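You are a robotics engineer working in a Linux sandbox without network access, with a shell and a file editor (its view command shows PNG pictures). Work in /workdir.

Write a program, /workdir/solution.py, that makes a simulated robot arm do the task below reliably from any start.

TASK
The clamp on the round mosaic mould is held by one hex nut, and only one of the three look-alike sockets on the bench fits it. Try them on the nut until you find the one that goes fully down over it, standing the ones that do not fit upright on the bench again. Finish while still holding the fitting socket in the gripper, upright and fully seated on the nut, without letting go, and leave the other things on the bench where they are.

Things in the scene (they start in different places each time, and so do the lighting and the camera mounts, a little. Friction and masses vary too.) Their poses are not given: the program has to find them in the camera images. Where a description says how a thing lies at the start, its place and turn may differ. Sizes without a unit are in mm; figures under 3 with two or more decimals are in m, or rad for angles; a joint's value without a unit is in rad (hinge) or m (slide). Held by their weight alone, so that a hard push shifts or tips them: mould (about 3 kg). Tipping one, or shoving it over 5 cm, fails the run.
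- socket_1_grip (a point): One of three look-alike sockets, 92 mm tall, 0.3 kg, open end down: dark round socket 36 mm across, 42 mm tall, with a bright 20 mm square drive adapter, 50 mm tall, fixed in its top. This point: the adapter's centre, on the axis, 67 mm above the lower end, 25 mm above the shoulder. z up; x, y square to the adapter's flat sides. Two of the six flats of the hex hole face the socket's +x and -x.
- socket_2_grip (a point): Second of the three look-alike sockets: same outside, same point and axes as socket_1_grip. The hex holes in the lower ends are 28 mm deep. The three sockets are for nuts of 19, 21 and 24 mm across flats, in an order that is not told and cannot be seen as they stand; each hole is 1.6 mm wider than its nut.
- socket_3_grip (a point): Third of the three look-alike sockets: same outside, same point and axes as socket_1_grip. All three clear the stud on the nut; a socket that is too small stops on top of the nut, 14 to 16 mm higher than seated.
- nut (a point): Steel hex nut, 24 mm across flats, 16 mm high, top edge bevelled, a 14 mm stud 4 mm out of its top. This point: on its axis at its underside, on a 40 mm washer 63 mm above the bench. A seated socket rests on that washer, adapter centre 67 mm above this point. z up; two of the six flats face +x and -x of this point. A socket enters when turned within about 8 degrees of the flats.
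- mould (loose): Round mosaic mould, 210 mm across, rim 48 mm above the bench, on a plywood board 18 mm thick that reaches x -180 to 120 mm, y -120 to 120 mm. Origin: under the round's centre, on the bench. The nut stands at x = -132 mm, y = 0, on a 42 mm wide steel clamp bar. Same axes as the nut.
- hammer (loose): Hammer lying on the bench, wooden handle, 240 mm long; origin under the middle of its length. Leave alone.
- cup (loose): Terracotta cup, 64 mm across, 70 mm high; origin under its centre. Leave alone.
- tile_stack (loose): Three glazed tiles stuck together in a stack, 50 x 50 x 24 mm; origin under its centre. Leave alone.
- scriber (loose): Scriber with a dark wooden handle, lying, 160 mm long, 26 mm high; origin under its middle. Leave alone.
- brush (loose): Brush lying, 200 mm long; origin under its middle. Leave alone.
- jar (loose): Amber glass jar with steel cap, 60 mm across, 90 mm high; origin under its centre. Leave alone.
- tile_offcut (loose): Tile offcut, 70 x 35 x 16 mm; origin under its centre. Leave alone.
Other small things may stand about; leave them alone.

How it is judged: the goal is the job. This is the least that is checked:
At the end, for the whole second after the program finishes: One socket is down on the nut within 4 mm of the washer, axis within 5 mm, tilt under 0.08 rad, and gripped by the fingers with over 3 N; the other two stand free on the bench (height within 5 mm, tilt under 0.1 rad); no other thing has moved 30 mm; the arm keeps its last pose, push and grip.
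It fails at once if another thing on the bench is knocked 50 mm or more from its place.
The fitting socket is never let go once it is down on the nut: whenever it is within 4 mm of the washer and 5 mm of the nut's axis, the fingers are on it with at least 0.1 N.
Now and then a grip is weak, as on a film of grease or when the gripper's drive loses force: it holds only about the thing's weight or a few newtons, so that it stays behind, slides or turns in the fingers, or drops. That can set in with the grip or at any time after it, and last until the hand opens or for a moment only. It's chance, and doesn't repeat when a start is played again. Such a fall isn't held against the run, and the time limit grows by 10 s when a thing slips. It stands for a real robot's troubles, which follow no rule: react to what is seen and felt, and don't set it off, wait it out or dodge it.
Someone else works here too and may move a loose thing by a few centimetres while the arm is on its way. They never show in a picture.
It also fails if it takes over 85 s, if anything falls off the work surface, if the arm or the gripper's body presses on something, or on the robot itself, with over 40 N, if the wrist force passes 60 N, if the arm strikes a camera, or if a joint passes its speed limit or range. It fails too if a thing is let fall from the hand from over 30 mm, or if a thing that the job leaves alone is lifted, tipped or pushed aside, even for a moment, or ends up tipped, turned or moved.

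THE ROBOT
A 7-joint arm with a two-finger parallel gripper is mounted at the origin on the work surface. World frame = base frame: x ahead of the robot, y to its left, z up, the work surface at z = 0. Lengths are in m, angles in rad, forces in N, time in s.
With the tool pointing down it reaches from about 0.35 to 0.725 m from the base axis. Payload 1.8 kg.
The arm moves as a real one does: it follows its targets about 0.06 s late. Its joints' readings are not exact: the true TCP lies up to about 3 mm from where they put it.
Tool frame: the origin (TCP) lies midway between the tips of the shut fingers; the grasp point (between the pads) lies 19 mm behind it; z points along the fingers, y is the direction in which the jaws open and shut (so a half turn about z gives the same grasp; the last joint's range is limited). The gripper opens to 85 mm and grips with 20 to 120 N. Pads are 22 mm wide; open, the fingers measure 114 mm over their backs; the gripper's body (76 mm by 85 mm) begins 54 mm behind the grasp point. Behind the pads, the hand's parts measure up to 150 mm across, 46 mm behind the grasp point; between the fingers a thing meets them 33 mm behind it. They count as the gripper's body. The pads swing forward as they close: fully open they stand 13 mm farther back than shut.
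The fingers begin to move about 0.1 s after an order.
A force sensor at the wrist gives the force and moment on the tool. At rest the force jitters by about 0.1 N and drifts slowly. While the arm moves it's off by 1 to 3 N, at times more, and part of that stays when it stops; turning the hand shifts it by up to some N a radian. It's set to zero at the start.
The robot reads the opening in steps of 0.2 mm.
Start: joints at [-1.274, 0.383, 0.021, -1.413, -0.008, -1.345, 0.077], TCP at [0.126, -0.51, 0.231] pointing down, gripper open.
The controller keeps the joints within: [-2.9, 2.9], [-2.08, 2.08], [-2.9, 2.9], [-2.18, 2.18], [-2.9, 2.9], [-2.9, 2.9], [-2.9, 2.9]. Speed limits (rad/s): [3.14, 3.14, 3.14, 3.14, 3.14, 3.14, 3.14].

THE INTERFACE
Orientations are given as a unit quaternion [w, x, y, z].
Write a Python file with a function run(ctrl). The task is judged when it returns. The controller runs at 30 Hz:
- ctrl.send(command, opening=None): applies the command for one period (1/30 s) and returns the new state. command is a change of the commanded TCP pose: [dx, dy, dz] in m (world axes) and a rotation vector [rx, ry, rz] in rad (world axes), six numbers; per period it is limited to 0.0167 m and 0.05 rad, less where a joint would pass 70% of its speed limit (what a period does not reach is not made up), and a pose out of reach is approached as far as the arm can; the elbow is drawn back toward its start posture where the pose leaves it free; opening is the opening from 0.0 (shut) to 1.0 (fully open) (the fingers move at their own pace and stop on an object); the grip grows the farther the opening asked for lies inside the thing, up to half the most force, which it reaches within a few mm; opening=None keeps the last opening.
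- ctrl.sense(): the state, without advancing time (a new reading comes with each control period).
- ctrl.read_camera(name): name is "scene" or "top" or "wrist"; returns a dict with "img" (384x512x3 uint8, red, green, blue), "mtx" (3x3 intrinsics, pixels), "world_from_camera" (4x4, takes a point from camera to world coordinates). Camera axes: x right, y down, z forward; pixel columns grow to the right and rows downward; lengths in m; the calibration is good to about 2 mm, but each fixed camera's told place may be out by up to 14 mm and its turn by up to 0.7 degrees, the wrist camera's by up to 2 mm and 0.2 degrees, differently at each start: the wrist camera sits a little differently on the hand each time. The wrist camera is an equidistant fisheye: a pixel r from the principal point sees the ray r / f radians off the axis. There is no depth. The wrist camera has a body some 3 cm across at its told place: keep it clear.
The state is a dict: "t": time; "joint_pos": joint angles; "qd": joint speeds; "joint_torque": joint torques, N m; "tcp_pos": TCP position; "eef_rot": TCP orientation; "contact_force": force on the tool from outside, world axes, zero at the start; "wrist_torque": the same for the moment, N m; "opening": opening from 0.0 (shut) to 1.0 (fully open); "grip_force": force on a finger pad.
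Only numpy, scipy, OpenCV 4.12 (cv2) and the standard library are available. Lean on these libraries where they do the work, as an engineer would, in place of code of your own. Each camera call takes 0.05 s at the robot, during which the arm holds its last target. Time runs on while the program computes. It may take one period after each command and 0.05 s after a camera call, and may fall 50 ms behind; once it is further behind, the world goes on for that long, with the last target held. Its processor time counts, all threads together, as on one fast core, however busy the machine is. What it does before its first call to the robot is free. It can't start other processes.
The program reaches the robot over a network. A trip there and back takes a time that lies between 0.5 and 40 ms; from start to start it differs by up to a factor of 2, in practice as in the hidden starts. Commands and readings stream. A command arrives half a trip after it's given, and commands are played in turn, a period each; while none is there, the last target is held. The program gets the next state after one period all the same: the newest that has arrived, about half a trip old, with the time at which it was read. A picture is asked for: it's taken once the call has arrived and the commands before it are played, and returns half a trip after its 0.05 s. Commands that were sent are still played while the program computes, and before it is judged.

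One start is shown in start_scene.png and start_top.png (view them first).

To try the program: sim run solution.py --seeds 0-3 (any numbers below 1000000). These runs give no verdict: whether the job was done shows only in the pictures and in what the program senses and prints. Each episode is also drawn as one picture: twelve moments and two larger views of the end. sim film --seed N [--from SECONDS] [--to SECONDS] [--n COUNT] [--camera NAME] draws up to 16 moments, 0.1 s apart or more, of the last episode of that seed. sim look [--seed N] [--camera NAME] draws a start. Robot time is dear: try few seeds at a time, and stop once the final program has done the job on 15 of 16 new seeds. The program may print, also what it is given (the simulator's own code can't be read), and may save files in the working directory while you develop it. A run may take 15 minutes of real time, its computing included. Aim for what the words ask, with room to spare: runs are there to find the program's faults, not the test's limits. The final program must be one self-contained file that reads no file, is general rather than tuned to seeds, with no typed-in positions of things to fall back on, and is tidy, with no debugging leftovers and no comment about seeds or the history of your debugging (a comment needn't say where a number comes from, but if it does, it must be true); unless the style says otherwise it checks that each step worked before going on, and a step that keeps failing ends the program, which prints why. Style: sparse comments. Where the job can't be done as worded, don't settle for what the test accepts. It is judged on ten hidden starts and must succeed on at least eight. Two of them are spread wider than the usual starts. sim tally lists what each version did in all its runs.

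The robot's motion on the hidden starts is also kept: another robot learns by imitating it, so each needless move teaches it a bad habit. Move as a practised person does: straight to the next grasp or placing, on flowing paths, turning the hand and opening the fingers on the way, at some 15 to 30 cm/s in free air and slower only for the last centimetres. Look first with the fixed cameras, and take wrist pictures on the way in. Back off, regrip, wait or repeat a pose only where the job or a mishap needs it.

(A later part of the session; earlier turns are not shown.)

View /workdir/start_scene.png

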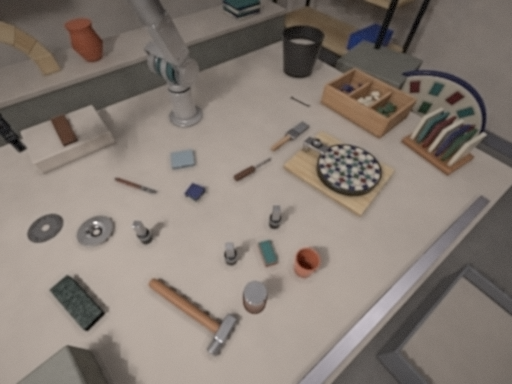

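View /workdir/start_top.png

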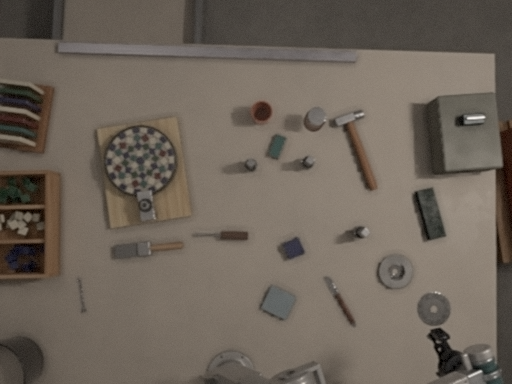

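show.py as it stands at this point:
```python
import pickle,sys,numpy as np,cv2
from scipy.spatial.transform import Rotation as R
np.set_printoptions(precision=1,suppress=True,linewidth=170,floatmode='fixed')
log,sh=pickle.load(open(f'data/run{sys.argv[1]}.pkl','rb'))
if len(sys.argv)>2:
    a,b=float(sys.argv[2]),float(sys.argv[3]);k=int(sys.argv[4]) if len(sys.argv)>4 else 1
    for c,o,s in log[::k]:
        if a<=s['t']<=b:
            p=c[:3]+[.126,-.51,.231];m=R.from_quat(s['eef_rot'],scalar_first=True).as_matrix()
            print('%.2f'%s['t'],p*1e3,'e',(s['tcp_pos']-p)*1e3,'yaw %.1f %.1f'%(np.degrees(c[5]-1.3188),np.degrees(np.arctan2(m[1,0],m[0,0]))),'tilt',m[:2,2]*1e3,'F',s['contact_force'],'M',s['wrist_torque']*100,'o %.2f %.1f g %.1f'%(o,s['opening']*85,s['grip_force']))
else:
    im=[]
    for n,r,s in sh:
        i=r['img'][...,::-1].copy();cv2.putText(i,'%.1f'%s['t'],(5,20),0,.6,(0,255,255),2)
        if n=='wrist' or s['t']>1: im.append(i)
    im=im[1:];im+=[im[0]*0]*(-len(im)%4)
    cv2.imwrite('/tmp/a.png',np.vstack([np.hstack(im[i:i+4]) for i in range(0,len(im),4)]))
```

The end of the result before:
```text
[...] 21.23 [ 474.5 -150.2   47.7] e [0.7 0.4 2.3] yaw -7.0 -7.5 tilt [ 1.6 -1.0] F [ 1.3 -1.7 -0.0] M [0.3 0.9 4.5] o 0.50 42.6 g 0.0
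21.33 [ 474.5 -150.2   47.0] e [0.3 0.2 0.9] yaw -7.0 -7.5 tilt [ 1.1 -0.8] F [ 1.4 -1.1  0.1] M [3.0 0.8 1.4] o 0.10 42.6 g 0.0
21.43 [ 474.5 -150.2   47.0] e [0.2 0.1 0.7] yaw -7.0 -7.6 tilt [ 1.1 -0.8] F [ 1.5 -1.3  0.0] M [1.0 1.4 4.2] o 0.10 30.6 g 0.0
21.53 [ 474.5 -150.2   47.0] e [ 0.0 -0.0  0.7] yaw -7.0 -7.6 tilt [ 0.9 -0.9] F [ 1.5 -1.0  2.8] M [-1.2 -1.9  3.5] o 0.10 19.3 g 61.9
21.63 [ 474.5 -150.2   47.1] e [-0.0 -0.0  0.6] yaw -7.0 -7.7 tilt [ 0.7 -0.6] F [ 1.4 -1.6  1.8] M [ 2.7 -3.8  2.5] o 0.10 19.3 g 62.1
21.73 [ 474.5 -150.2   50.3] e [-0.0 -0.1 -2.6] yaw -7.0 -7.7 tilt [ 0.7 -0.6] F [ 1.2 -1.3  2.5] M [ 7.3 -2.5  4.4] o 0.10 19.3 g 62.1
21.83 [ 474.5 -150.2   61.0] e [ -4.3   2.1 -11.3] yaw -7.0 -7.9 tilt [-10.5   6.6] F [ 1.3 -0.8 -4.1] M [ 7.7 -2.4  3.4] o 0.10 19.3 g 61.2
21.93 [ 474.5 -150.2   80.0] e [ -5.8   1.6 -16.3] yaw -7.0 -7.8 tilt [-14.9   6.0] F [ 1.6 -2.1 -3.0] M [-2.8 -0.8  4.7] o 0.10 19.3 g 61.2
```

```bash
cd /workdir; python show.py 120 30.4 33.2 3; echo; python show.py 125 9.3 11.1 2; echo;  python show.py 125 19.9 21.5 2;echo;  python show.py 125 30.3 32.2 2; python - <<'E'
exec(open('lib.py').read())
log,sh=pickle.load(open(f'data/run125.pkl','rb'))
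q=np.array([s['qd'] for c,o,s in log]);t=np.array([s['t'] for c,o,s in log])
d=np.abs(q[1:-1]-(q[2:]+q[:-2])/2)
for i in np.argsort(-d.max(1))[:8]: print(t[i+1],q[i+1])
E
```

```text
30.47 [556.4 112.9 162.0] e [  4.5 -10.6  -1.0] yaw 42.0 42.8 tilt [-1.7  5.3] F [-2.0 -1.1 -3.6] M [ 2.7  2.1 -1.2] o 0.10 19.3 g 62.3
30.57 [550.6 132.3 162.0] e [ 3.4 -7.3 -1.0] yaw 39.8 40.3 tilt [-1.9  5.7] F [-1.2  0.1 -3.1] M [ 5.3  2.1 -1.7] o 0.10 19.3 g 62.3
30.67 [546.4 146.5 162.0] e [ 2.1 -3.5 -1.0] yaw 38.1 38.3 tilt [-2.3  6.4] F [-2.1  0.0 -4.2] M [ 7.5  2.9 -2.2] o 0.10 19.3 g 62.3
30.83 [543.7 155.5 162.0] e [-0.8  5.1 -1.2] yaw 37.1 36.7 tilt [-4.4 12.4] F [-0.8  2.1 -3.7] M [27.2  5.6 -0.1] o 0.10 19.3 g 62.3
30.93 [542.7 161.7 161.9] e [ 0.8 -5.3 -0.1] yaw 36.6 36.3 tilt [-0.2 -7.8] F [ 0.1 -2.5 -2.4] M [-22.2  -6.7  -1.1] o 0.10 19.3 g 62.3
31.03 [543.2 168.4 161.1] e [-1.1 -9.3  0.3] yaw 36.5 35.5 tilt [-3.1 -5.0] F [-0.5 -1.8 -4.1] M [-16.5  -3.1  -2.9] o 0.10 19.3 g 62.3
31.13 [544.3 175.4 158.8] e [-2.6 -8.3  2.8] yaw 36.5 35.4 tilt [-2.7 -0.8] F [-0.9 -0.5 -2.8] M [-0.4 -1.4 -0.7] o 0.10 19.3 g 62.3
31.23 [545.4 182.5 155.0] e [-2.5 -6.1  3.9] yaw 36.5 35.6 tilt [-1.9  0.3] F [-0.6  0.1 -2.8] M [2.6 2.1 0.4] o 0.10 19.3 g 62.3
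31.33 [546.5 189.5 150.1] e [-2.2 -4.6  4.2] yaw 36.5 35.8 tilt [-0.9 -0.4] F [-0.7 -0.7 -3.6] M [-0.7 -0.4 -1.3] o 0.10 19.3 g 62.3
31.43 [547.4 195.8 144.8] e [-2.1 -2.5  3.8] yaw 36.5 36.0 tilt [-1.2  0.3] F [-1.0 -0.8 -3.5] M [ 1.9 -1.0 -1.2] o 0.10 19.3 g 62.3
31.53 [547.9 198.9 140.2] e [-1.9  1.9  2.9] yaw 36.5 36.1 tilt [-0.9  3.6] F [-1.0 -0.4 -4.1] M [ 7.3  4.5 -1.9] o 0.10 19.3 g 62.3
31.63 [548.0 199.3 136.9] e [0.3 3.5 2.8] yaw 36.5 36.1 tilt [3.4 3.8] F [-1.0 -0.2 -4.1] M [ 7.7  3.1 -1.0] o 0.10 19.3 g 62.3
31.73 [548.0 199.3 133.9] e [3.0 1.4 4.7] yaw 36.5 36.1 tilt [ 9.7 -0.0] F [-0.6 -0.8 -2.7] M [-1.9 -3.1 -0.5] o 0.10 19.3 g 62.3
31.83 [548.0 199.3 131.3] e [1.9 0.2 3.2] yaw 36.5 35.9 tilt [4.9 0.9] F [-0.5 -0.0 -4.1] M [-1.5 -0.4 -1.4] o 0.10 19.3 g 62.3
31.93 [548.0 199.3 129.3] e [ 0.2 -1.3  2.4] yaw 36.5 35.8 tilt [-1.0 -1.1] F [-1.6 -1.1 -3.2] M [-3.7 11.8 -1.7] o 0.10 19.3 g 62.3
32.03 [548.0 199.3 127.9] e [ 0.4 -1.1  1.5] yaw 36.5 35.8 tilt [ 0.2 -1.0] F [-0.8 -0.7 -3.3] M [-1.5 -3.0 -2.1] o 0.10 19.3 g 62.3
32.13 [548.0 199.3 126.5] e [-0.4  0.2  1.6] yaw 36.5 35.8 tilt [-1.1  1.0] F [-0.9 -0.2 -2.8] M [ 3.7  2.7 -0.4] o 0.10 19.3 g 62.3
32.23 [548.0 199.3 124.5] e [-0.2  0.5  1.9] yaw 36.5 36.0 tilt [ 0.4 -0.5] F [-0.5 -0.7 -3.8] M [-1.4 -2.4 -0.9] o 0.10 19.3 g 62.3
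32.33 [548.0 199.3 122.5] e [-0.3 -0.4  1.9] yaw 36.5 36.0 tilt [ 0.3 -3.2] F [-1.1 -1.3 -2.2] M [-20.8  11.9  -1.0] o 0.10 19.3 g 62.4
32.43 [548.0 199.3 120.5] e [ 0.2 -1.3  1.6] yaw 36.5 35.8 tilt [ 0.3 -1.9] F [-0.5 -0.9 -3.3] M [-6.2  0.9 -1.2] o 0.10 19.3 g 62.4
32.53 [548.0 199.1 118.1] e [-0.1 -0.8  1.8] yaw 36.5 36.3 tilt [-0.2 -2.2] F [-1.2 -1.5 -3.4] M [-19.7  11.9  -1.6] o 0.10 19.3 g 62.4
32.63 [547.9 198.9 115.6] e [-0.0 -0.7  1.9] yaw 36.5 36.4 tilt [ 0.2 -2.0] F [-0.4 -0.9 -3.4] M [-18.6   9.0   2.2] o 0.10 19.3 g 62.4
32.73 [547.9 198.7 113.1] e [-0.1 -0.5  1.9] yaw 36.5 36.2 tilt [ 0.2 -1.8] F [-1.2 -1.3 -3.3] M [-21.2   9.0  -1.8] o 0.10 19.3 g 62.4
32.83 [547.9 198.6 110.6] e [-0.1 -0.4  1.8] yaw 36.5 36.1 tilt [ 0.2 -1.6] F [-0.8 -1.5 -3.1] M [-22.3  10.3  -0.6] o 0.10 19.3 g 62.4
32.93 [547.9 198.5 108.1] e [-0.0 -0.2  2.5] yaw 36.5 36.1 tilt [ 0.7 -1.5] F [-1.5 -1.6  1.7] M [-21.4  37.5  -1.9] o 0.10 19.3 g 62.8
33.03 [547.9 198.4 108.1] e [ 0.1 -0.2  2.4] yaw 36.5 36.0 tilt [ 1.5 -1.1] F [-3.9 -1.8  7.6] M [-27.5  86.5   0.4] o 0.10 19.3 g 63.8

9.36 [449.6 193.3 127.8] e [-0.4 -0.3  0.8] yaw 46.0 45.3 tilt [-1.3  0.8] F [-3.0 -0.2 -2.4] M [ 2.6  3.7 -0.3] o 0.10 19.3 g 62.2
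9.43 [449.6 193.3 126.4] e [-0.3 -0.2  1.5] yaw 46.0 45.5 tilt [-0.2 -1.5] F [-2.8 -1.1 -1.9] M [-4.4  2.9 -0.8] o 0.10 19.3 g 62.2
9.49 [449.6 193.3 125.1] e [-0.6  0.7  1.5] yaw 46.0 45.4 tilt [-0.7  0.4] F [-2.5 -0.3 -2.4] M [ 1.5  3.8 -0.7] o 0.10 19.3 g 62.2
9.56 [449.6 193.3 123.8] e [-0.5  0.8  2.2] yaw 46.0 45.5 tilt [ 0.5 -0.8] F [-3.7 -1.0  2.7] M [-7.5 29.7 -1.0] o 0.10 19.3 g 62.7
9.62 [449.6 193.3 123.7] e [-0.2  1.1  2.1] yaw 46.0 45.1 tilt [ 2.8 -3.0] F [-4.1 -1.4  6.0] M [-23.4  40.0   0.1] o 0.10 19.3 g 63.2
9.69 [449.6 193.3 123.8] e [-0.2  1.1  1.8] yaw 46.0 45.1 tilt [ 3.4 -2.6] F [-3.9 -1.1  7.3] M [-11.1  30.0  -0.4] o 0.10 19.3 g 63.3
9.76 [449.6 193.3 124.0] e [-0.2  1.0  1.6] yaw 45.9 45.1 tilt [ 3.8 -2.6] F [-3.1 -0.7  7.4] M [-5.5 16.4 -1.0] o 0.10 19.3 g 63.3
9.82 [449.6 193.3 124.2] e [-0.3  1.0  1.4] yaw 45.3 45.1 tilt [ 4.3 -2.6] F [-2.8 -0.0  8.0] M [ 7.0  5.2 -0.6] o 0.10 19.3 g 63.4
9.89 [449.6 193.3 124.5] e [-0.4  0.9  1.1] yaw 44.1 44.9 tilt [ 4.8 -2.4] F [-2.8 -0.2  7.7] M [-0.1  3.3 -0.3] o 0.10 19.3 g 63.5
9.96 [449.6 193.3 124.8] e [-0.2  0.9  0.9] yaw 42.0 43.7 tilt [ 5.4 -2.3] F [-2.5 -0.2  6.8] M [0.3 2.4 1.9] o 0.10 19.3 g 63.5
10.03 [449.6 193.3 124.9] e [0.1 0.9 0.7] yaw 39.1 41.5 tilt [ 6.2 -2.1] F [-2.3 -0.6  6.3] M [-1.0  1.9  2.0] o 0.10 19.3 g 63.5
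10.09 [449.6 193.3 125.1] e [0.2 0.8 0.6] yaw 35.5 38.4 tilt [ 6.6 -2.1] F [-2.1 -0.9  5.7] M [-2.2  1.4  1.9] o 0.10 19.3 g 63.5
10.16 [449.6 193.3 125.2] e [0.3 0.7 0.5] yaw 31.5 34.8 tilt [ 6.7 -2.1] F [-2.4 -0.8  5.8] M [-5.1  0.8  2.7] o 0.10 19.3 g 63.4
10.22 [449.5 193.3 125.3] e [0.3 0.5 0.4] yaw 27.4 30.8 tilt [ 6.7 -2.4] F [-2.3 -0.3  5.0] M [-5.5 -1.1  0.4] o 0.10 19.3 g 63.3
10.29 [449.5 193.3 125.3] e [-0.2  0.3 -0.1] yaw 23.5 26.5 tilt [ 4.9 -2.1] F [-3.1 -0.3  3.1] M [-6.9 -9.4  0.2] o 0.10 19.3 g 62.9
10.36 [449.5 193.3 125.2] e [-0.2  0.3 -0.3] yaw 20.2 22.3 tilt [ 4.6 -1.0] F [-1.9 -0.3  2.7] M [-1.0 -0.4 -0.2] o 0.10 19.3 g 63.0
10.43 [449.5 193.3 125.0] e [-0.2  0.2 -0.4] yaw 17.7 19.0 tilt [ 4.5 -0.8] F [-2.1  0.4  2.7] M [ 0.1  0.5 -0.5] o 0.10 19.3 g 63.0
10.49 [449.5 193.3 124.9] e [-0.2  0.3 -0.4] yaw 16.0 16.7 tilt [ 4.5 -1.0] F [-3.1 -0.0  3.1] M [-0.1  0.2  0.7] o 0.10 19.3 g 63.0
10.56 [449.5 193.4 124.8] e [-0.2  0.3 -0.3] yaw 15.2 15.8 tilt [ 4.5 -1.1] F [-2.2 -0.0  3.4] M [-1.3  1.9  2.3] o 0.10 19.3 g 63.0
10.62 [449.5 193.4 124.7] e [-0.2  0.3 -0.2] yaw 14.9 15.0 tilt [ 4.1 -1.0] F [-2.0  0.1  3.0] M [-1.7 -1.5  1.8] o 0.10 19.3 g 63.0
10.69 [449.5 193.4 124.6] e [-0.2  0.3 -0.1] yaw 14.9 14.6 tilt [ 3.3 -0.9] F [-2.0  0.3  2.9] M [-1.7 -6.2  2.9] o 0.10 19.3 g 63.0
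10.76 [449.5 193.4 124.4] e [-0.1  0.3  0.1] yaw 14.9 14.5 tilt [ 2.6 -0.7] F [-2.0 -0.1  2.7] M [-1.8 -5.0  2.6] o 0.10 19.3 g 63.0
10.82 [449.5 193.4 124.3] e [-0.1  0.3  0.2] yaw 14.9 14.4 tilt [ 2.0 -0.5] F [-1.8 -0.0  3.2] M [-0.9 -4.0  3.2] o 0.10 19.3 g 63.0
10.89 [449.5 193.4 124.2] e [-0.1  0.3  0.3] yaw 14.9 14.4 tilt [ 1.7 -0.2] F [-2.0  0.1  3.4] M [-0.4 -3.8  3.2] o 0.10 19.3 g 63.0
11.02 [449.6 193.2 125.1] e [-0.1  0.4 -0.6] yaw 14.8 14.3 tilt [ 1.1 -0.1] F [-1.7  0.0  2.1] M [  0.3 -12.0   1.9] o 0.10 19.3 g 63.0
11.08 [449.9 192.5 128.9] e [-0.5  1.1 -4.1] yaw 14.5 14.2 tilt [-0.6  0.3] F [-0.2  0.3 -2.0] M [ 11.3 -41.1   1.5] o 0.10 19.3 g 62.7

19.93 [450.5 193.8 127.1] e [-0.1 -1.2  1.2] yaw 46.0 45.2 tilt [-1.6 -1.0] F [-2.6 -0.8 -2.9] M [1.1 4.7 0.6] o 0.10 19.3 g 63.9
20.00 [450.5 193.8 125.7] e [ 0.3 -1.4  1.8] yaw 46.0 45.3 tilt [-0.2 -1.8] F [-2.2 -0.6 -2.4] M [-2.5 -1.0 -0.9] o 0.10 19.3 g 63.9
20.07 [450.5 193.8 124.4] e [ 0.3 -0.9  2.0] yaw 46.0 45.3 tilt [ 0.0 -0.9] F [-3.5 -0.9  2.6] M [ 1.1 23.8  0.8] o 0.10 19.3 g 64.5
20.13 [450.5 193.8 124.2] e [ 0.6 -0.6  2.0] yaw 46.0 45.4 tilt [ 2.0 -1.2] F [-3.5 -0.8  5.1] M [-2.7 30.0 -1.0] o 0.10 19.3 g 64.9
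20.20 [450.5 193.8 124.2] e [ 0.7 -0.4  1.9] yaw 46.0 45.5 tilt [ 3.1 -1.5] F [-3.4 -1.0  6.3] M [-2.8 24.2  0.1] o 0.10 19.3 g 64.9
20.27 [450.5 193.8 124.3] e [ 0.6 -0.4  1.7] yaw 46.0 45.5 tilt [ 3.6 -1.7] F [-3.2 -0.7  6.4] M [ 3.6 14.0 -1.2] o 0.10 19.3 g 65.0
20.33 [450.5 193.8 124.4] e [ 0.4 -0.6  1.4] yaw 45.7 45.5 tilt [ 3.4 -2.3] F [-2.7 -0.5  5.1] M [ 3.8  4.0 -0.2] o 0.10 19.3 g 65.0
20.40 [450.5 193.8 124.5] e [ 0.1 -0.9  1.1] yaw 44.8 45.1 tilt [ 2.8 -2.9] F [-3.0 -0.6  5.1] M [4.7 2.1 0.8] o 0.10 19.3 g 65.0
20.47 [450.5 193.8 124.5] e [-0.4 -1.3  0.7] yaw 43.2 44.1 tilt [ 1.9 -3.6] F [-2.6 -0.3  5.9] M [3.8 1.6 0.9] o 0.10 19.3 g 65.0
20.53 [450.5 193.7 124.6] e [-0.8 -1.5  0.4] yaw 40.6 42.3 tilt [ 0.8 -3.4] F [-3.0 -0.5  6.0] M [2.5 9.0 0.3] o 0.10 19.3 g 65.0
20.60 [450.5 193.7 124.7] e [-1.0 -1.3  0.3] yaw 37.4 39.6 tilt [ 0.3 -2.7] F [-3.5 -0.4  6.2] M [ 4.4 17.4  0.2] o 0.10 19.3 g 65.0
20.67 [450.5 193.6 124.8] e [-1.2 -1.1  0.2] yaw 33.5 36.2 tilt [ 0.1 -2.3] F [-3.2 -0.2  5.8] M [ 4.1 16.6  1.4] o 0.10 19.3 g 65.0
20.73 [450.5 193.6 124.8] e [-1.3 -0.8  0.1] yaw 29.4 32.4 tilt [ 0.1 -2.0] F [-2.7 -0.3  5.9] M [ 3.5 15.8  0.7] o 0.10 19.3 g 65.0
20.80 [450.5 193.5 124.9] e [-1.3 -0.4  0.0] yaw 25.4 28.4 tilt [ 0.7 -2.6] F [-3.1 -0.6  4.5] M [ 1.7  9.5 -0.1] o 0.10 19.3 g 65.0
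20.87 [450.5 193.5 124.9] e [-1.3 -0.1  0.0] yaw 21.8 24.6 tilt [ 1.3 -3.3] F [-2.3  0.2  5.6] M [-0.9  4.5  0.5] o 0.10 19.3 g 64.9
20.93 [450.5 193.4 124.9] e [-1.3  0.3  0.0] yaw 18.8 21.2 tilt [ 1.6 -3.7] F [-2.2 -0.8  4.1] M [-2.4 -0.9  2.0] o 0.10 19.3 g 64.9
21.00 [450.5 193.4 124.9] e [-1.4  0.5  0.1] yaw 16.8 18.5 tilt [ 1.9 -3.6] F [-2.4  0.0  4.7] M [-0.7 -0.3  1.8] o 0.10 19.3 g 64.9
21.07 [450.5 193.4 124.9] e [-1.3  0.6  0.1] yaw 15.5 16.5 tilt [ 2.0 -3.4] F [-2.3 -0.1  4.9] M [-0.7  1.1  1.0] o 0.10 19.3 g 64.9
21.13 [450.5 193.4 124.9] e [-1.3  0.7  0.1] yaw 15.0 15.4 tilt [ 2.0 -3.2] F [-2.2 -0.4  4.6] M [-1.9 -0.6  0.9] o 0.10 19.3 g 64.9
21.20 [450.5 193.4 124.9] e [-1.2  0.7  0.1] yaw 14.9 14.8 tilt [ 1.3 -2.6] F [-1.9  0.3  4.3] M [-4.2 -0.5  1.9] o 0.10 19.3 g 64.8
21.27 [450.5 193.4 124.9] e [-1.2  0.6  0.1] yaw 14.9 14.6 tilt [ 0.6 -2.0] F [-2.2  0.2  4.5] M [-2.7  3.0  1.6] o 0.10 19.3 g 64.8
21.33 [450.5 193.4 124.8] e [-1.2  0.7  0.2] yaw 14.9 14.5 tilt [-0.1 -1.7] F [-2.3 -0.1  4.2] M [-3.6  3.3  0.8] o 0.10 19.3 g 64.8
21.40 [450.5 193.4 124.8] e [-1.1  0.7  0.2] yaw 14.9 14.5 tilt [-0.4 -1.3] F [-2.5 -0.0  4.9] M [-7.0  9.7  2.4] o 0.10 19.3 g 64.9

30.33 [448.4 185.6 148.8] e [-2.4  2.0  2.9] yaw 45.6 45.5 tilt [-0.5  6.2] F [-3.9  0.3 -3.1] M [ 7.5 11.2  0.6] o 0.10 19.5 g 62.8
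30.40 [449.1 189.7 145.3] e [-1.0 -0.9  3.1] yaw 45.5 45.4 tilt [ 1.6 -0.4] F [-2.2 -0.9 -3.2] M [-5.3  0.5 -1.4] o 0.10 19.5 g 62.8
30.47 [449.4 192.3 142.0] e [-0.4 -1.0  2.8] yaw 45.5 45.1 tilt [1.3 0.4] F [-2.8 -0.5 -3.3] M [ 1.2  4.2 -1.2] o 0.10 19.5 g 62.8
30.53 [449.6 193.2 139.1] e [-0.3  0.2  2.5] yaw 45.5 45.1 tilt [0.5 0.2] F [-2.7 -0.1 -3.5] M [-0.9  5.3  0.6] o 0.10 19.5 g 62.8
30.60 [449.6 193.3 136.8] e [0.1 2.3 2.6] yaw 45.5 45.1 tilt [1.5 2.1] F [-3.3 -0.2 -2.9] M [2.7 6.8 0.0] o 0.10 19.5 g 62.8
30.67 [449.6 193.3 135.2] e [1.1 2.6 2.7] yaw 45.5 45.0 tilt [3.5 2.7] F [-2.7 -0.0 -3.3] M [ 3.1  5.7 -0.3] o 0.10 19.5 g 62.8
30.73 [449.6 193.3 132.9] e [2.6 1.1 3.9] yaw 45.5 45.0 tilt [6.8 0.2] F [-2.0 -1.0 -2.6] M [-2.3 -0.9  1.4] o 0.10 19.5 g 62.8
30.80 [449.6 193.3 131.2] e [2.4 0.3 3.3] yaw 45.5 44.8 tilt [5.1 1.6] F [-2.1 -0.0 -2.8] M [-0.8  3.1  0.5] o 0.10 19.5 g 62.8
30.87 [449.6 193.3 129.8] e [ 1.4 -0.9  2.4] yaw 45.5 44.7 tilt [1.5 0.7] F [-2.7 -0.9 -3.3] M [ 1.5  3.7 -1.6] o 0.10 19.5 g 62.8
30.93 [449.6 193.3 128.4] e [ 0.7 -2.4  2.2] yaw 45.5 44.7 tilt [-1.0 -2.7] F [-2.3 -1.4 -2.8] M [-3.5  3.6  1.0] o 0.10 19.5 g 62.8
31.00 [449.6 193.3 127.1] e [ 0.5 -2.4  1.9] yaw 45.5 44.6 tilt [-1.1 -2.3] F [-3.0 -0.7 -3.5] M [-3.5  3.5 -0.2] o 0.10 19.5 g 62.8
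31.07 [449.6 193.3 126.9] e [ 0.3 -1.4  0.9] yaw 45.5 44.8 tilt [-0.7 -1.5] F [-2.3 -0.5 -3.4] M [-1.7  0.2 -0.5] o 0.10 19.5 g 62.8
31.13 [449.6 193.3 126.1] e [-0.5  0.0  1.1] yaw 45.5 44.8 tilt [-1.8  0.6] F [-2.6 -0.4 -2.9] M [3.5 6.3 2.1] o 0.10 19.5 g 62.8
31.20 [449.6 193.3 124.8] e [-0.2  0.6  1.7] yaw 45.5 45.0 tilt [ 0.6 -1.0] F [-2.1 -0.8 -3.4] M [-1.2  0.1  0.6] o 0.10 19.5 g 62.8
31.27 [449.6 193.3 123.5] e [-0.4  1.9  1.6] yaw 45.5 45.0 tilt [1.0 1.4] F [-2.4 -0.5 -3.3] M [ 2.5  3.2 -0.9] o 0.10 19.5 g 62.8
31.33 [449.6 193.3 122.1] e [-0.5  1.4  1.7] yaw 45.5 45.2 tilt [ 1.5 -2.0] F [-2.3 -0.7 -3.0] M [-9.0 -1.8 -0.2] o 0.10 19.5 g 62.9
31.40 [449.6 193.3 120.8] e [-0.5  0.8  1.7] yaw 45.5 45.2 tilt [ 0.8 -2.6] F [-2.4 -1.4 -3.1] M [-11.8  -2.9   0.2] o 0.10 19.5 g 62.9
31.47 [449.6 193.3 119.5] e [-0.4  0.4  1.4] yaw 45.5 44.9 tilt [-0.5  0.6] F [-2.0 -0.3 -3.2] M [ 0.9  1.0 -1.1] o 0.10 19.5 g 62.9
31.53 [449.5 193.3 118.0] e [-0.1 -0.6  1.4] yaw 45.5 44.8 tilt [-1.0  0.4] F [-2.8 -0.5 -3.1] M [1.6 3.7 0.4] o 0.10 19.5 g 62.9
31.60 [449.6 193.2 116.3] e [ 0.4 -0.5  1.6] yaw 45.5 44.8 tilt [0.7 0.9] F [-2.9 -0.3 -3.5] M [1.0 1.7 1.6] o 0.10 19.5 g 62.9
31.67 [449.6 193.1 114.6] e [ 0.2 -0.1  1.6] yaw 45.5 44.8 tilt [0.6 1.0] F [-2.7  0.1 -3.1] M [ 1.0  3.5 -0.8] o 0.10 19.5 g 62.9
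31.73 [449.7 193.1 113.0] e [-0.0 -0.1  1.6] yaw 45.5 44.8 tilt [0.2 0.6] F [-2.8 -0.5 -3.1] M [-0.7  5.7  1.8] o 0.10 19.5 g 62.9
31.80 [449.6 193.1 111.3] e [ 0.0 -0.1  1.6] yaw 45.5 44.9 tilt [0.3 0.1] F [-2.3 -0.8 -2.9] M [-2.2  2.3  0.1] o 0.10 19.5 g 62.9
31.87 [449.6 193.1 109.6] e [-0.1  0.1  1.6] yaw 45.5 44.9 tilt [0.2 0.2] F [-2.6 -0.7 -3.2] M [-1.5  2.0  0.4] o 0.10 19.5 g 62.9
31.93 [449.6 193.1 108.0] e [-0.2  0.2  1.6] yaw 45.5 44.9 tilt [0.0 0.2] F [-3.3 -0.2  1.5] M [ 2.2  3.6 -0.4] o 0.10 19.5 g 63.5
32.00 [449.6 193.1 107.8] e [-0.0  0.2  1.8] yaw 45.5 45.0 tilt [ 1.1 -0.9] F [-3.7 -0.4  5.9] M [ 7.5 33.5  0.8] o 0.10 19.5 g 63.8
32.07 [449.6 193.2 107.9] e [-0.0  0.3  1.7] yaw 45.5 45.1 tilt [ 2.3 -2.2] F [-4.0 -0.9  6.2] M [-1.6 28.5  0.4] o 0.10 19.5 g 63.8
16.8667 [ 0.    0.   -0.01  0.01  0.03  0.01 -1.3 ]
27.3333 [-0.03 -0.    0.05  0.02 -0.04 -0.02 -0.84]
16.8333 [-0.   -0.01  0.   -0.01  0.01 -0.    0.  ]
16.9 [-0.   -0.   -0.   -0.    0.    0.01 -0.03]
25.9333 [-0.12  0.03 -0.01  0.06  0.27 -0.01  0.19]
27.3 [-0.03 -0.    0.05 -0.01 -0.04  0.01  0.03]
27.3667 [-0.02  0.01  0.03  0.04 -0.01 -0.06  0.03]
29.9667 [ 0.2   0.07 -0.03  0.06 -0.33  0.01 -0.  ]
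```

```bash
cd /workdir; python show.py 125 16.6 17.1 1; cat > t9.py <<'E'
exec(open('lib.py').read())
ims=[]
for k in map(int,sys.argv[1:]):
    log,sh,M,F=load(k);nut=None
    for n,w,s in sh[3:]:
        v=View(w['img'],w['mtx'],w['world_from_camera']@F,True)
        if s['opening']>.4:
            p,q=fit_socket(v.without_hand(),np.r_[s['tcp_pos'][:2],0,0],.06 if s['tcp_pos'][2]>.13 else .01)
            g=next((x for c,o,x in log if x['t']>s['t'] and x['grip_force']>50),None);T=frame(g);h=(p[:3]-T[:3,3])@T[:3,:3]
            print(k,'%.1f sock'%s['t'],p*[1e3,1e3,1,57.3],'%.2f'%q,'hand',h*1e3,'yaw %.1f'%np.degrees(wrap(p[3]-np.arctan2(T[1,0],T[0,0]),np.pi/2)))
        else:
            h0=np.r_[h[0],0,h[2],0];hv=v.placed(M)
            a,qa=match(hv,held_outline(),h0,grid(.0016,.0002));b,qb=match(hv,held_outline(),h0,grid(.005,.0002))
            txt=''
            if s['tcp_pos'][2]>.15:
                p,q=fit_nut(v,np.r_[s['tcp_pos'][:2]+[0,.03],0,0 if nut is None else nut[3]],.06);nut=p;txt='nut %s %.2f'%(p*[1e3,1e3,1,57.3],q)
                im=cv2.resize((255*(v.rgb[170:340,150:270,::-1]/255)**.7).astype(np.uint8),None,fx=4,fy=4,interpolation=cv2.INTER_CUBIC)
                for u in (hv.project(held_outline()[:,:3]+a[:3])-[149.5,169.5])*4-.5: cv2.circle(im,tuple(np.round(u).astype(int)),1,(0,255,0),-1)
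                ims.append(im)
            print(k,'%.1f held'%s['t'],a[:2]*1e3,'%.2f'%qa,b[:2]*1e3,'%.2f'%qb,txt)
cv2.imwrite('/tmp/a.png',np.hstack(ims[:3]))
E
python t9.py 120 125
```

View /tmp/a.png

```text
16.60 [549.8 -68.0  47.0] e [ 0.1 -0.0  0.5] yaw -24.0 -24.6 tilt [ 0.9 -0.3] F [-1.4  0.5 -0.1] M [3.5 0.9 0.8] o 0.10 30.6 g 0.0
16.63 [549.8 -68.0  47.0] e [0.0 0.0 0.4] yaw -24.0 -24.6 tilt [ 0.8 -0.3] F [-1.2  0.5  0.0] M [ 1.7  3.3 -1.4] o 0.10 25.5 g 0.0
16.67 [549.8 -68.0  47.0] e [-0.2 -0.1  0.5] yaw -24.0 -24.6 tilt [ 0.1 -1.0] F [-1.4 -0.1  4.2] M [16.6 -3.7  0.2] o 0.10 20.8 g 27.1
16.70 [549.8 -68.0  47.0] e [-0.2  0.1  0.6] yaw -24.0 -24.8 tilt [ 0.2 -0.1] F [-2.2  0.5  2.5] M [ 10.7 -11.0  -0.2] o 0.10 20.1 g 60.7
16.73 [549.8 -68.0  47.0] e [-0.1  0.1  0.6] yaw -24.0 -24.8 tilt [ 0.2 -0.4] F [-1.7  0.8  2.5] M [ 6.9 -3.7  0.1] o 0.10 20.1 g 60.7
16.77 [549.8 -68.0  47.0] e [-0.1  0.1  0.6] yaw -24.0 -24.8 tilt [ 0.1 -0.8] F [-1.4  0.9  3.4] M [10.2  0.5  0.0] o 0.10 20.1 g 60.7
16.80 [549.8 -68.0  47.1] e [-0.1  0.1  0.5] yaw -24.0 -24.8 tilt [ 0.2 -0.7] F [-1.6  0.7  1.5] M [ 2.6 -2.4 -0.8] o 0.10 20.1 g 60.8
16.83 [549.8 -68.0  47.6] e [-0.1  0.1  0.0] yaw -24.0 -24.8 tilt [ 0.2 -0.7] F [-1.2  0.6  2.2] M [ 4.7 -1.5  1.0] o 0.10 20.1 g 60.8
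16.87 [549.8 -68.0  48.6] e [-0.1  0.1 -1.0] yaw -24.0 -24.9 tilt [ 0.1 -0.8] F [-1.3  1.1  2.3] M [ 1.0 -4.9  2.0] o 0.10 19.3 g 64.7
16.90 [549.8 -68.0  50.3] e [-0.1  0.1 -2.7] yaw -24.0 -24.6 tilt [ 0.3 -0.8] F [-1.3  0.3  2.2] M [ 7.0 -4.1  1.2] o 0.10 19.3 g 64.4
16.93 [549.8 -68.0  52.9] e [-0.1  0.1 -5.3] yaw -24.0 -24.6 tilt [ 0.3 -0.7] F [ 0.6  0.3 -0.4] M [  2.9 -22.1   0.5] o 0.10 19.3 g 64.4
16.97 [549.8 -68.0  56.4] e [-1.7  0.5 -8.6] yaw -24.0 -24.6 tilt [-4.1  0.5] F [ 0.9  0.8 -4.1] M [ -4.4 -14.2  -0.3] o 0.10 19.3 g 63.9
17.00 [549.8 -68.0  61.0] e [ -4.4   1.3 -11.9] yaw -24.0 -24.8 tilt [-11.4   3.8] F [-1.5  0.6 -4.9] M [ 3.5  3.2 -0.2] o 0.10 19.3 g 63.9
17.03 [549.8 -68.0  66.5] e [ -6.9   1.8 -14.2] yaw -24.0 -24.8 tilt [-18.9   5.7] F [-3.6  1.1 -3.6] M [11.1 36.3 -0.5] o 0.10 19.3 g 63.9
17.07 [549.8 -68.0  72.9] e [ -7.0   1.3 -15.9] yaw -24.0 -24.8 tilt [-19.1   4.2] F [-1.7  1.0 -4.0] M [ 5.2 13.0  0.1] o 0.10 19.3 g 63.9
17.10 [549.8 -68.0  80.0] e [ -5.9   0.6 -16.8] yaw -24.0 -24.7 tilt [-16.2   1.9] F [-0.1  0.6 -3.3] M [-1.4  0.3  0.5] o 0.10 19.3 g 63.9
120 3.0 sock [535.22 -45.82   0.     3.  ] 0.59 hand [  0.33   0.06 -47.33] yaw 0.4
120 3.7 sock [535.36 -45.23   0.     1.  ] 0.56 hand [  0.5    0.65 -47.33] yaw -1.6
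120 6.3 held [-0.7  0.2] 0.66 [-0.7  0.2] 0.66 nut [546.78 198.01   0.     6.5 ] 0.66
120 9.2 held [-0.3  0.2] 0.66 [-0.3  0.2] 0.66 
120 13.7 sock [ 635.06 -159.1     0.    -17.  ] 0.60 hand [  2.76  -0.09 -47.33] yaw -1.7
120 14.4 sock [ 635.53 -159.09    0.    -14.  ] 0.57 hand [  2.89  -0.54 -47.33] yaw 1.3
120 17.5 held [2.29 0.4 ] 0.66 [2.29 0.4 ] 0.66 nut [546.77 198.88   0.     6.5 ] 0.63
120 20.4 held [2.69 0.  ] 0.64 [2.69 0.  ] 0.64 
120 27.0 sock [ 636.91 -157.85    0.    -16.  ] 0.59 hand [ -0.63  -0.1  -47.72] yaw 1.7
120 27.1 sock [ 637.25 -157.3     0.    -18.  ] 0.63 hand [ -0.01  -0.26 -47.72] yaw -0.3
120 30.8 held [-1.21  0.6 ] 0.66 [-1.21  0.6 ] 0.66 nut [546.72 198.84   0.     6.5 ] 0.62
125 3.1 sock [525.57  -0.94   0.    32.  ] 0.67 hand [ -0.84  -0.98 -47.62] yaw 1.5
125 4.8 sock [526.94  -1.21   0.    32.  ] 0.71 hand [  0.09   0.07 -47.62] yaw 1.5
125 8.1 held [0.29 0.  ] 0.61 [0.29 0.  ] 0.61 nut [449.71 193.46   0.   -14.  ] 0.67
125 10.9 held [0.69 0.2 ] 0.69 [0.69 0.2 ] 0.69 
125 15.1 sock [549.64 -67.94   0.   -19.  ] 0.58 hand [  0.08  -0.01 -47.62] yaw 5.8
125 15.8 sock [549.78 -67.84   0.   -22.  ] 0.60 hand [  0.16   0.13 -47.62] yaw 2.8
125 18.6 held [-0.64  0.4 ] 0.65 [-0.64  0.4 ] 0.65 nut [449.78 193.59   0.   -14.  ] 0.70
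125 21.5 held [-0.64  0.6 ] 0.68 [-0.64  0.6 ] 0.68 
125 25.8 sock [ 512.54 -237.15    0.     39.  ] 0.62 hand [ -0.96   0.53 -46.77] yaw 5.8
125 26.4 sock [ 512.77 -238.32    0.     33.  ] 0.63 hand [  0.15   0.08 -46.77] yaw -0.2
125 29.8 held [-0.05  0.2 ] 0.68 [-0.05  0.2 ] 0.68 nut [449.45 193.49   0.   -14.5 ] 0.71
```

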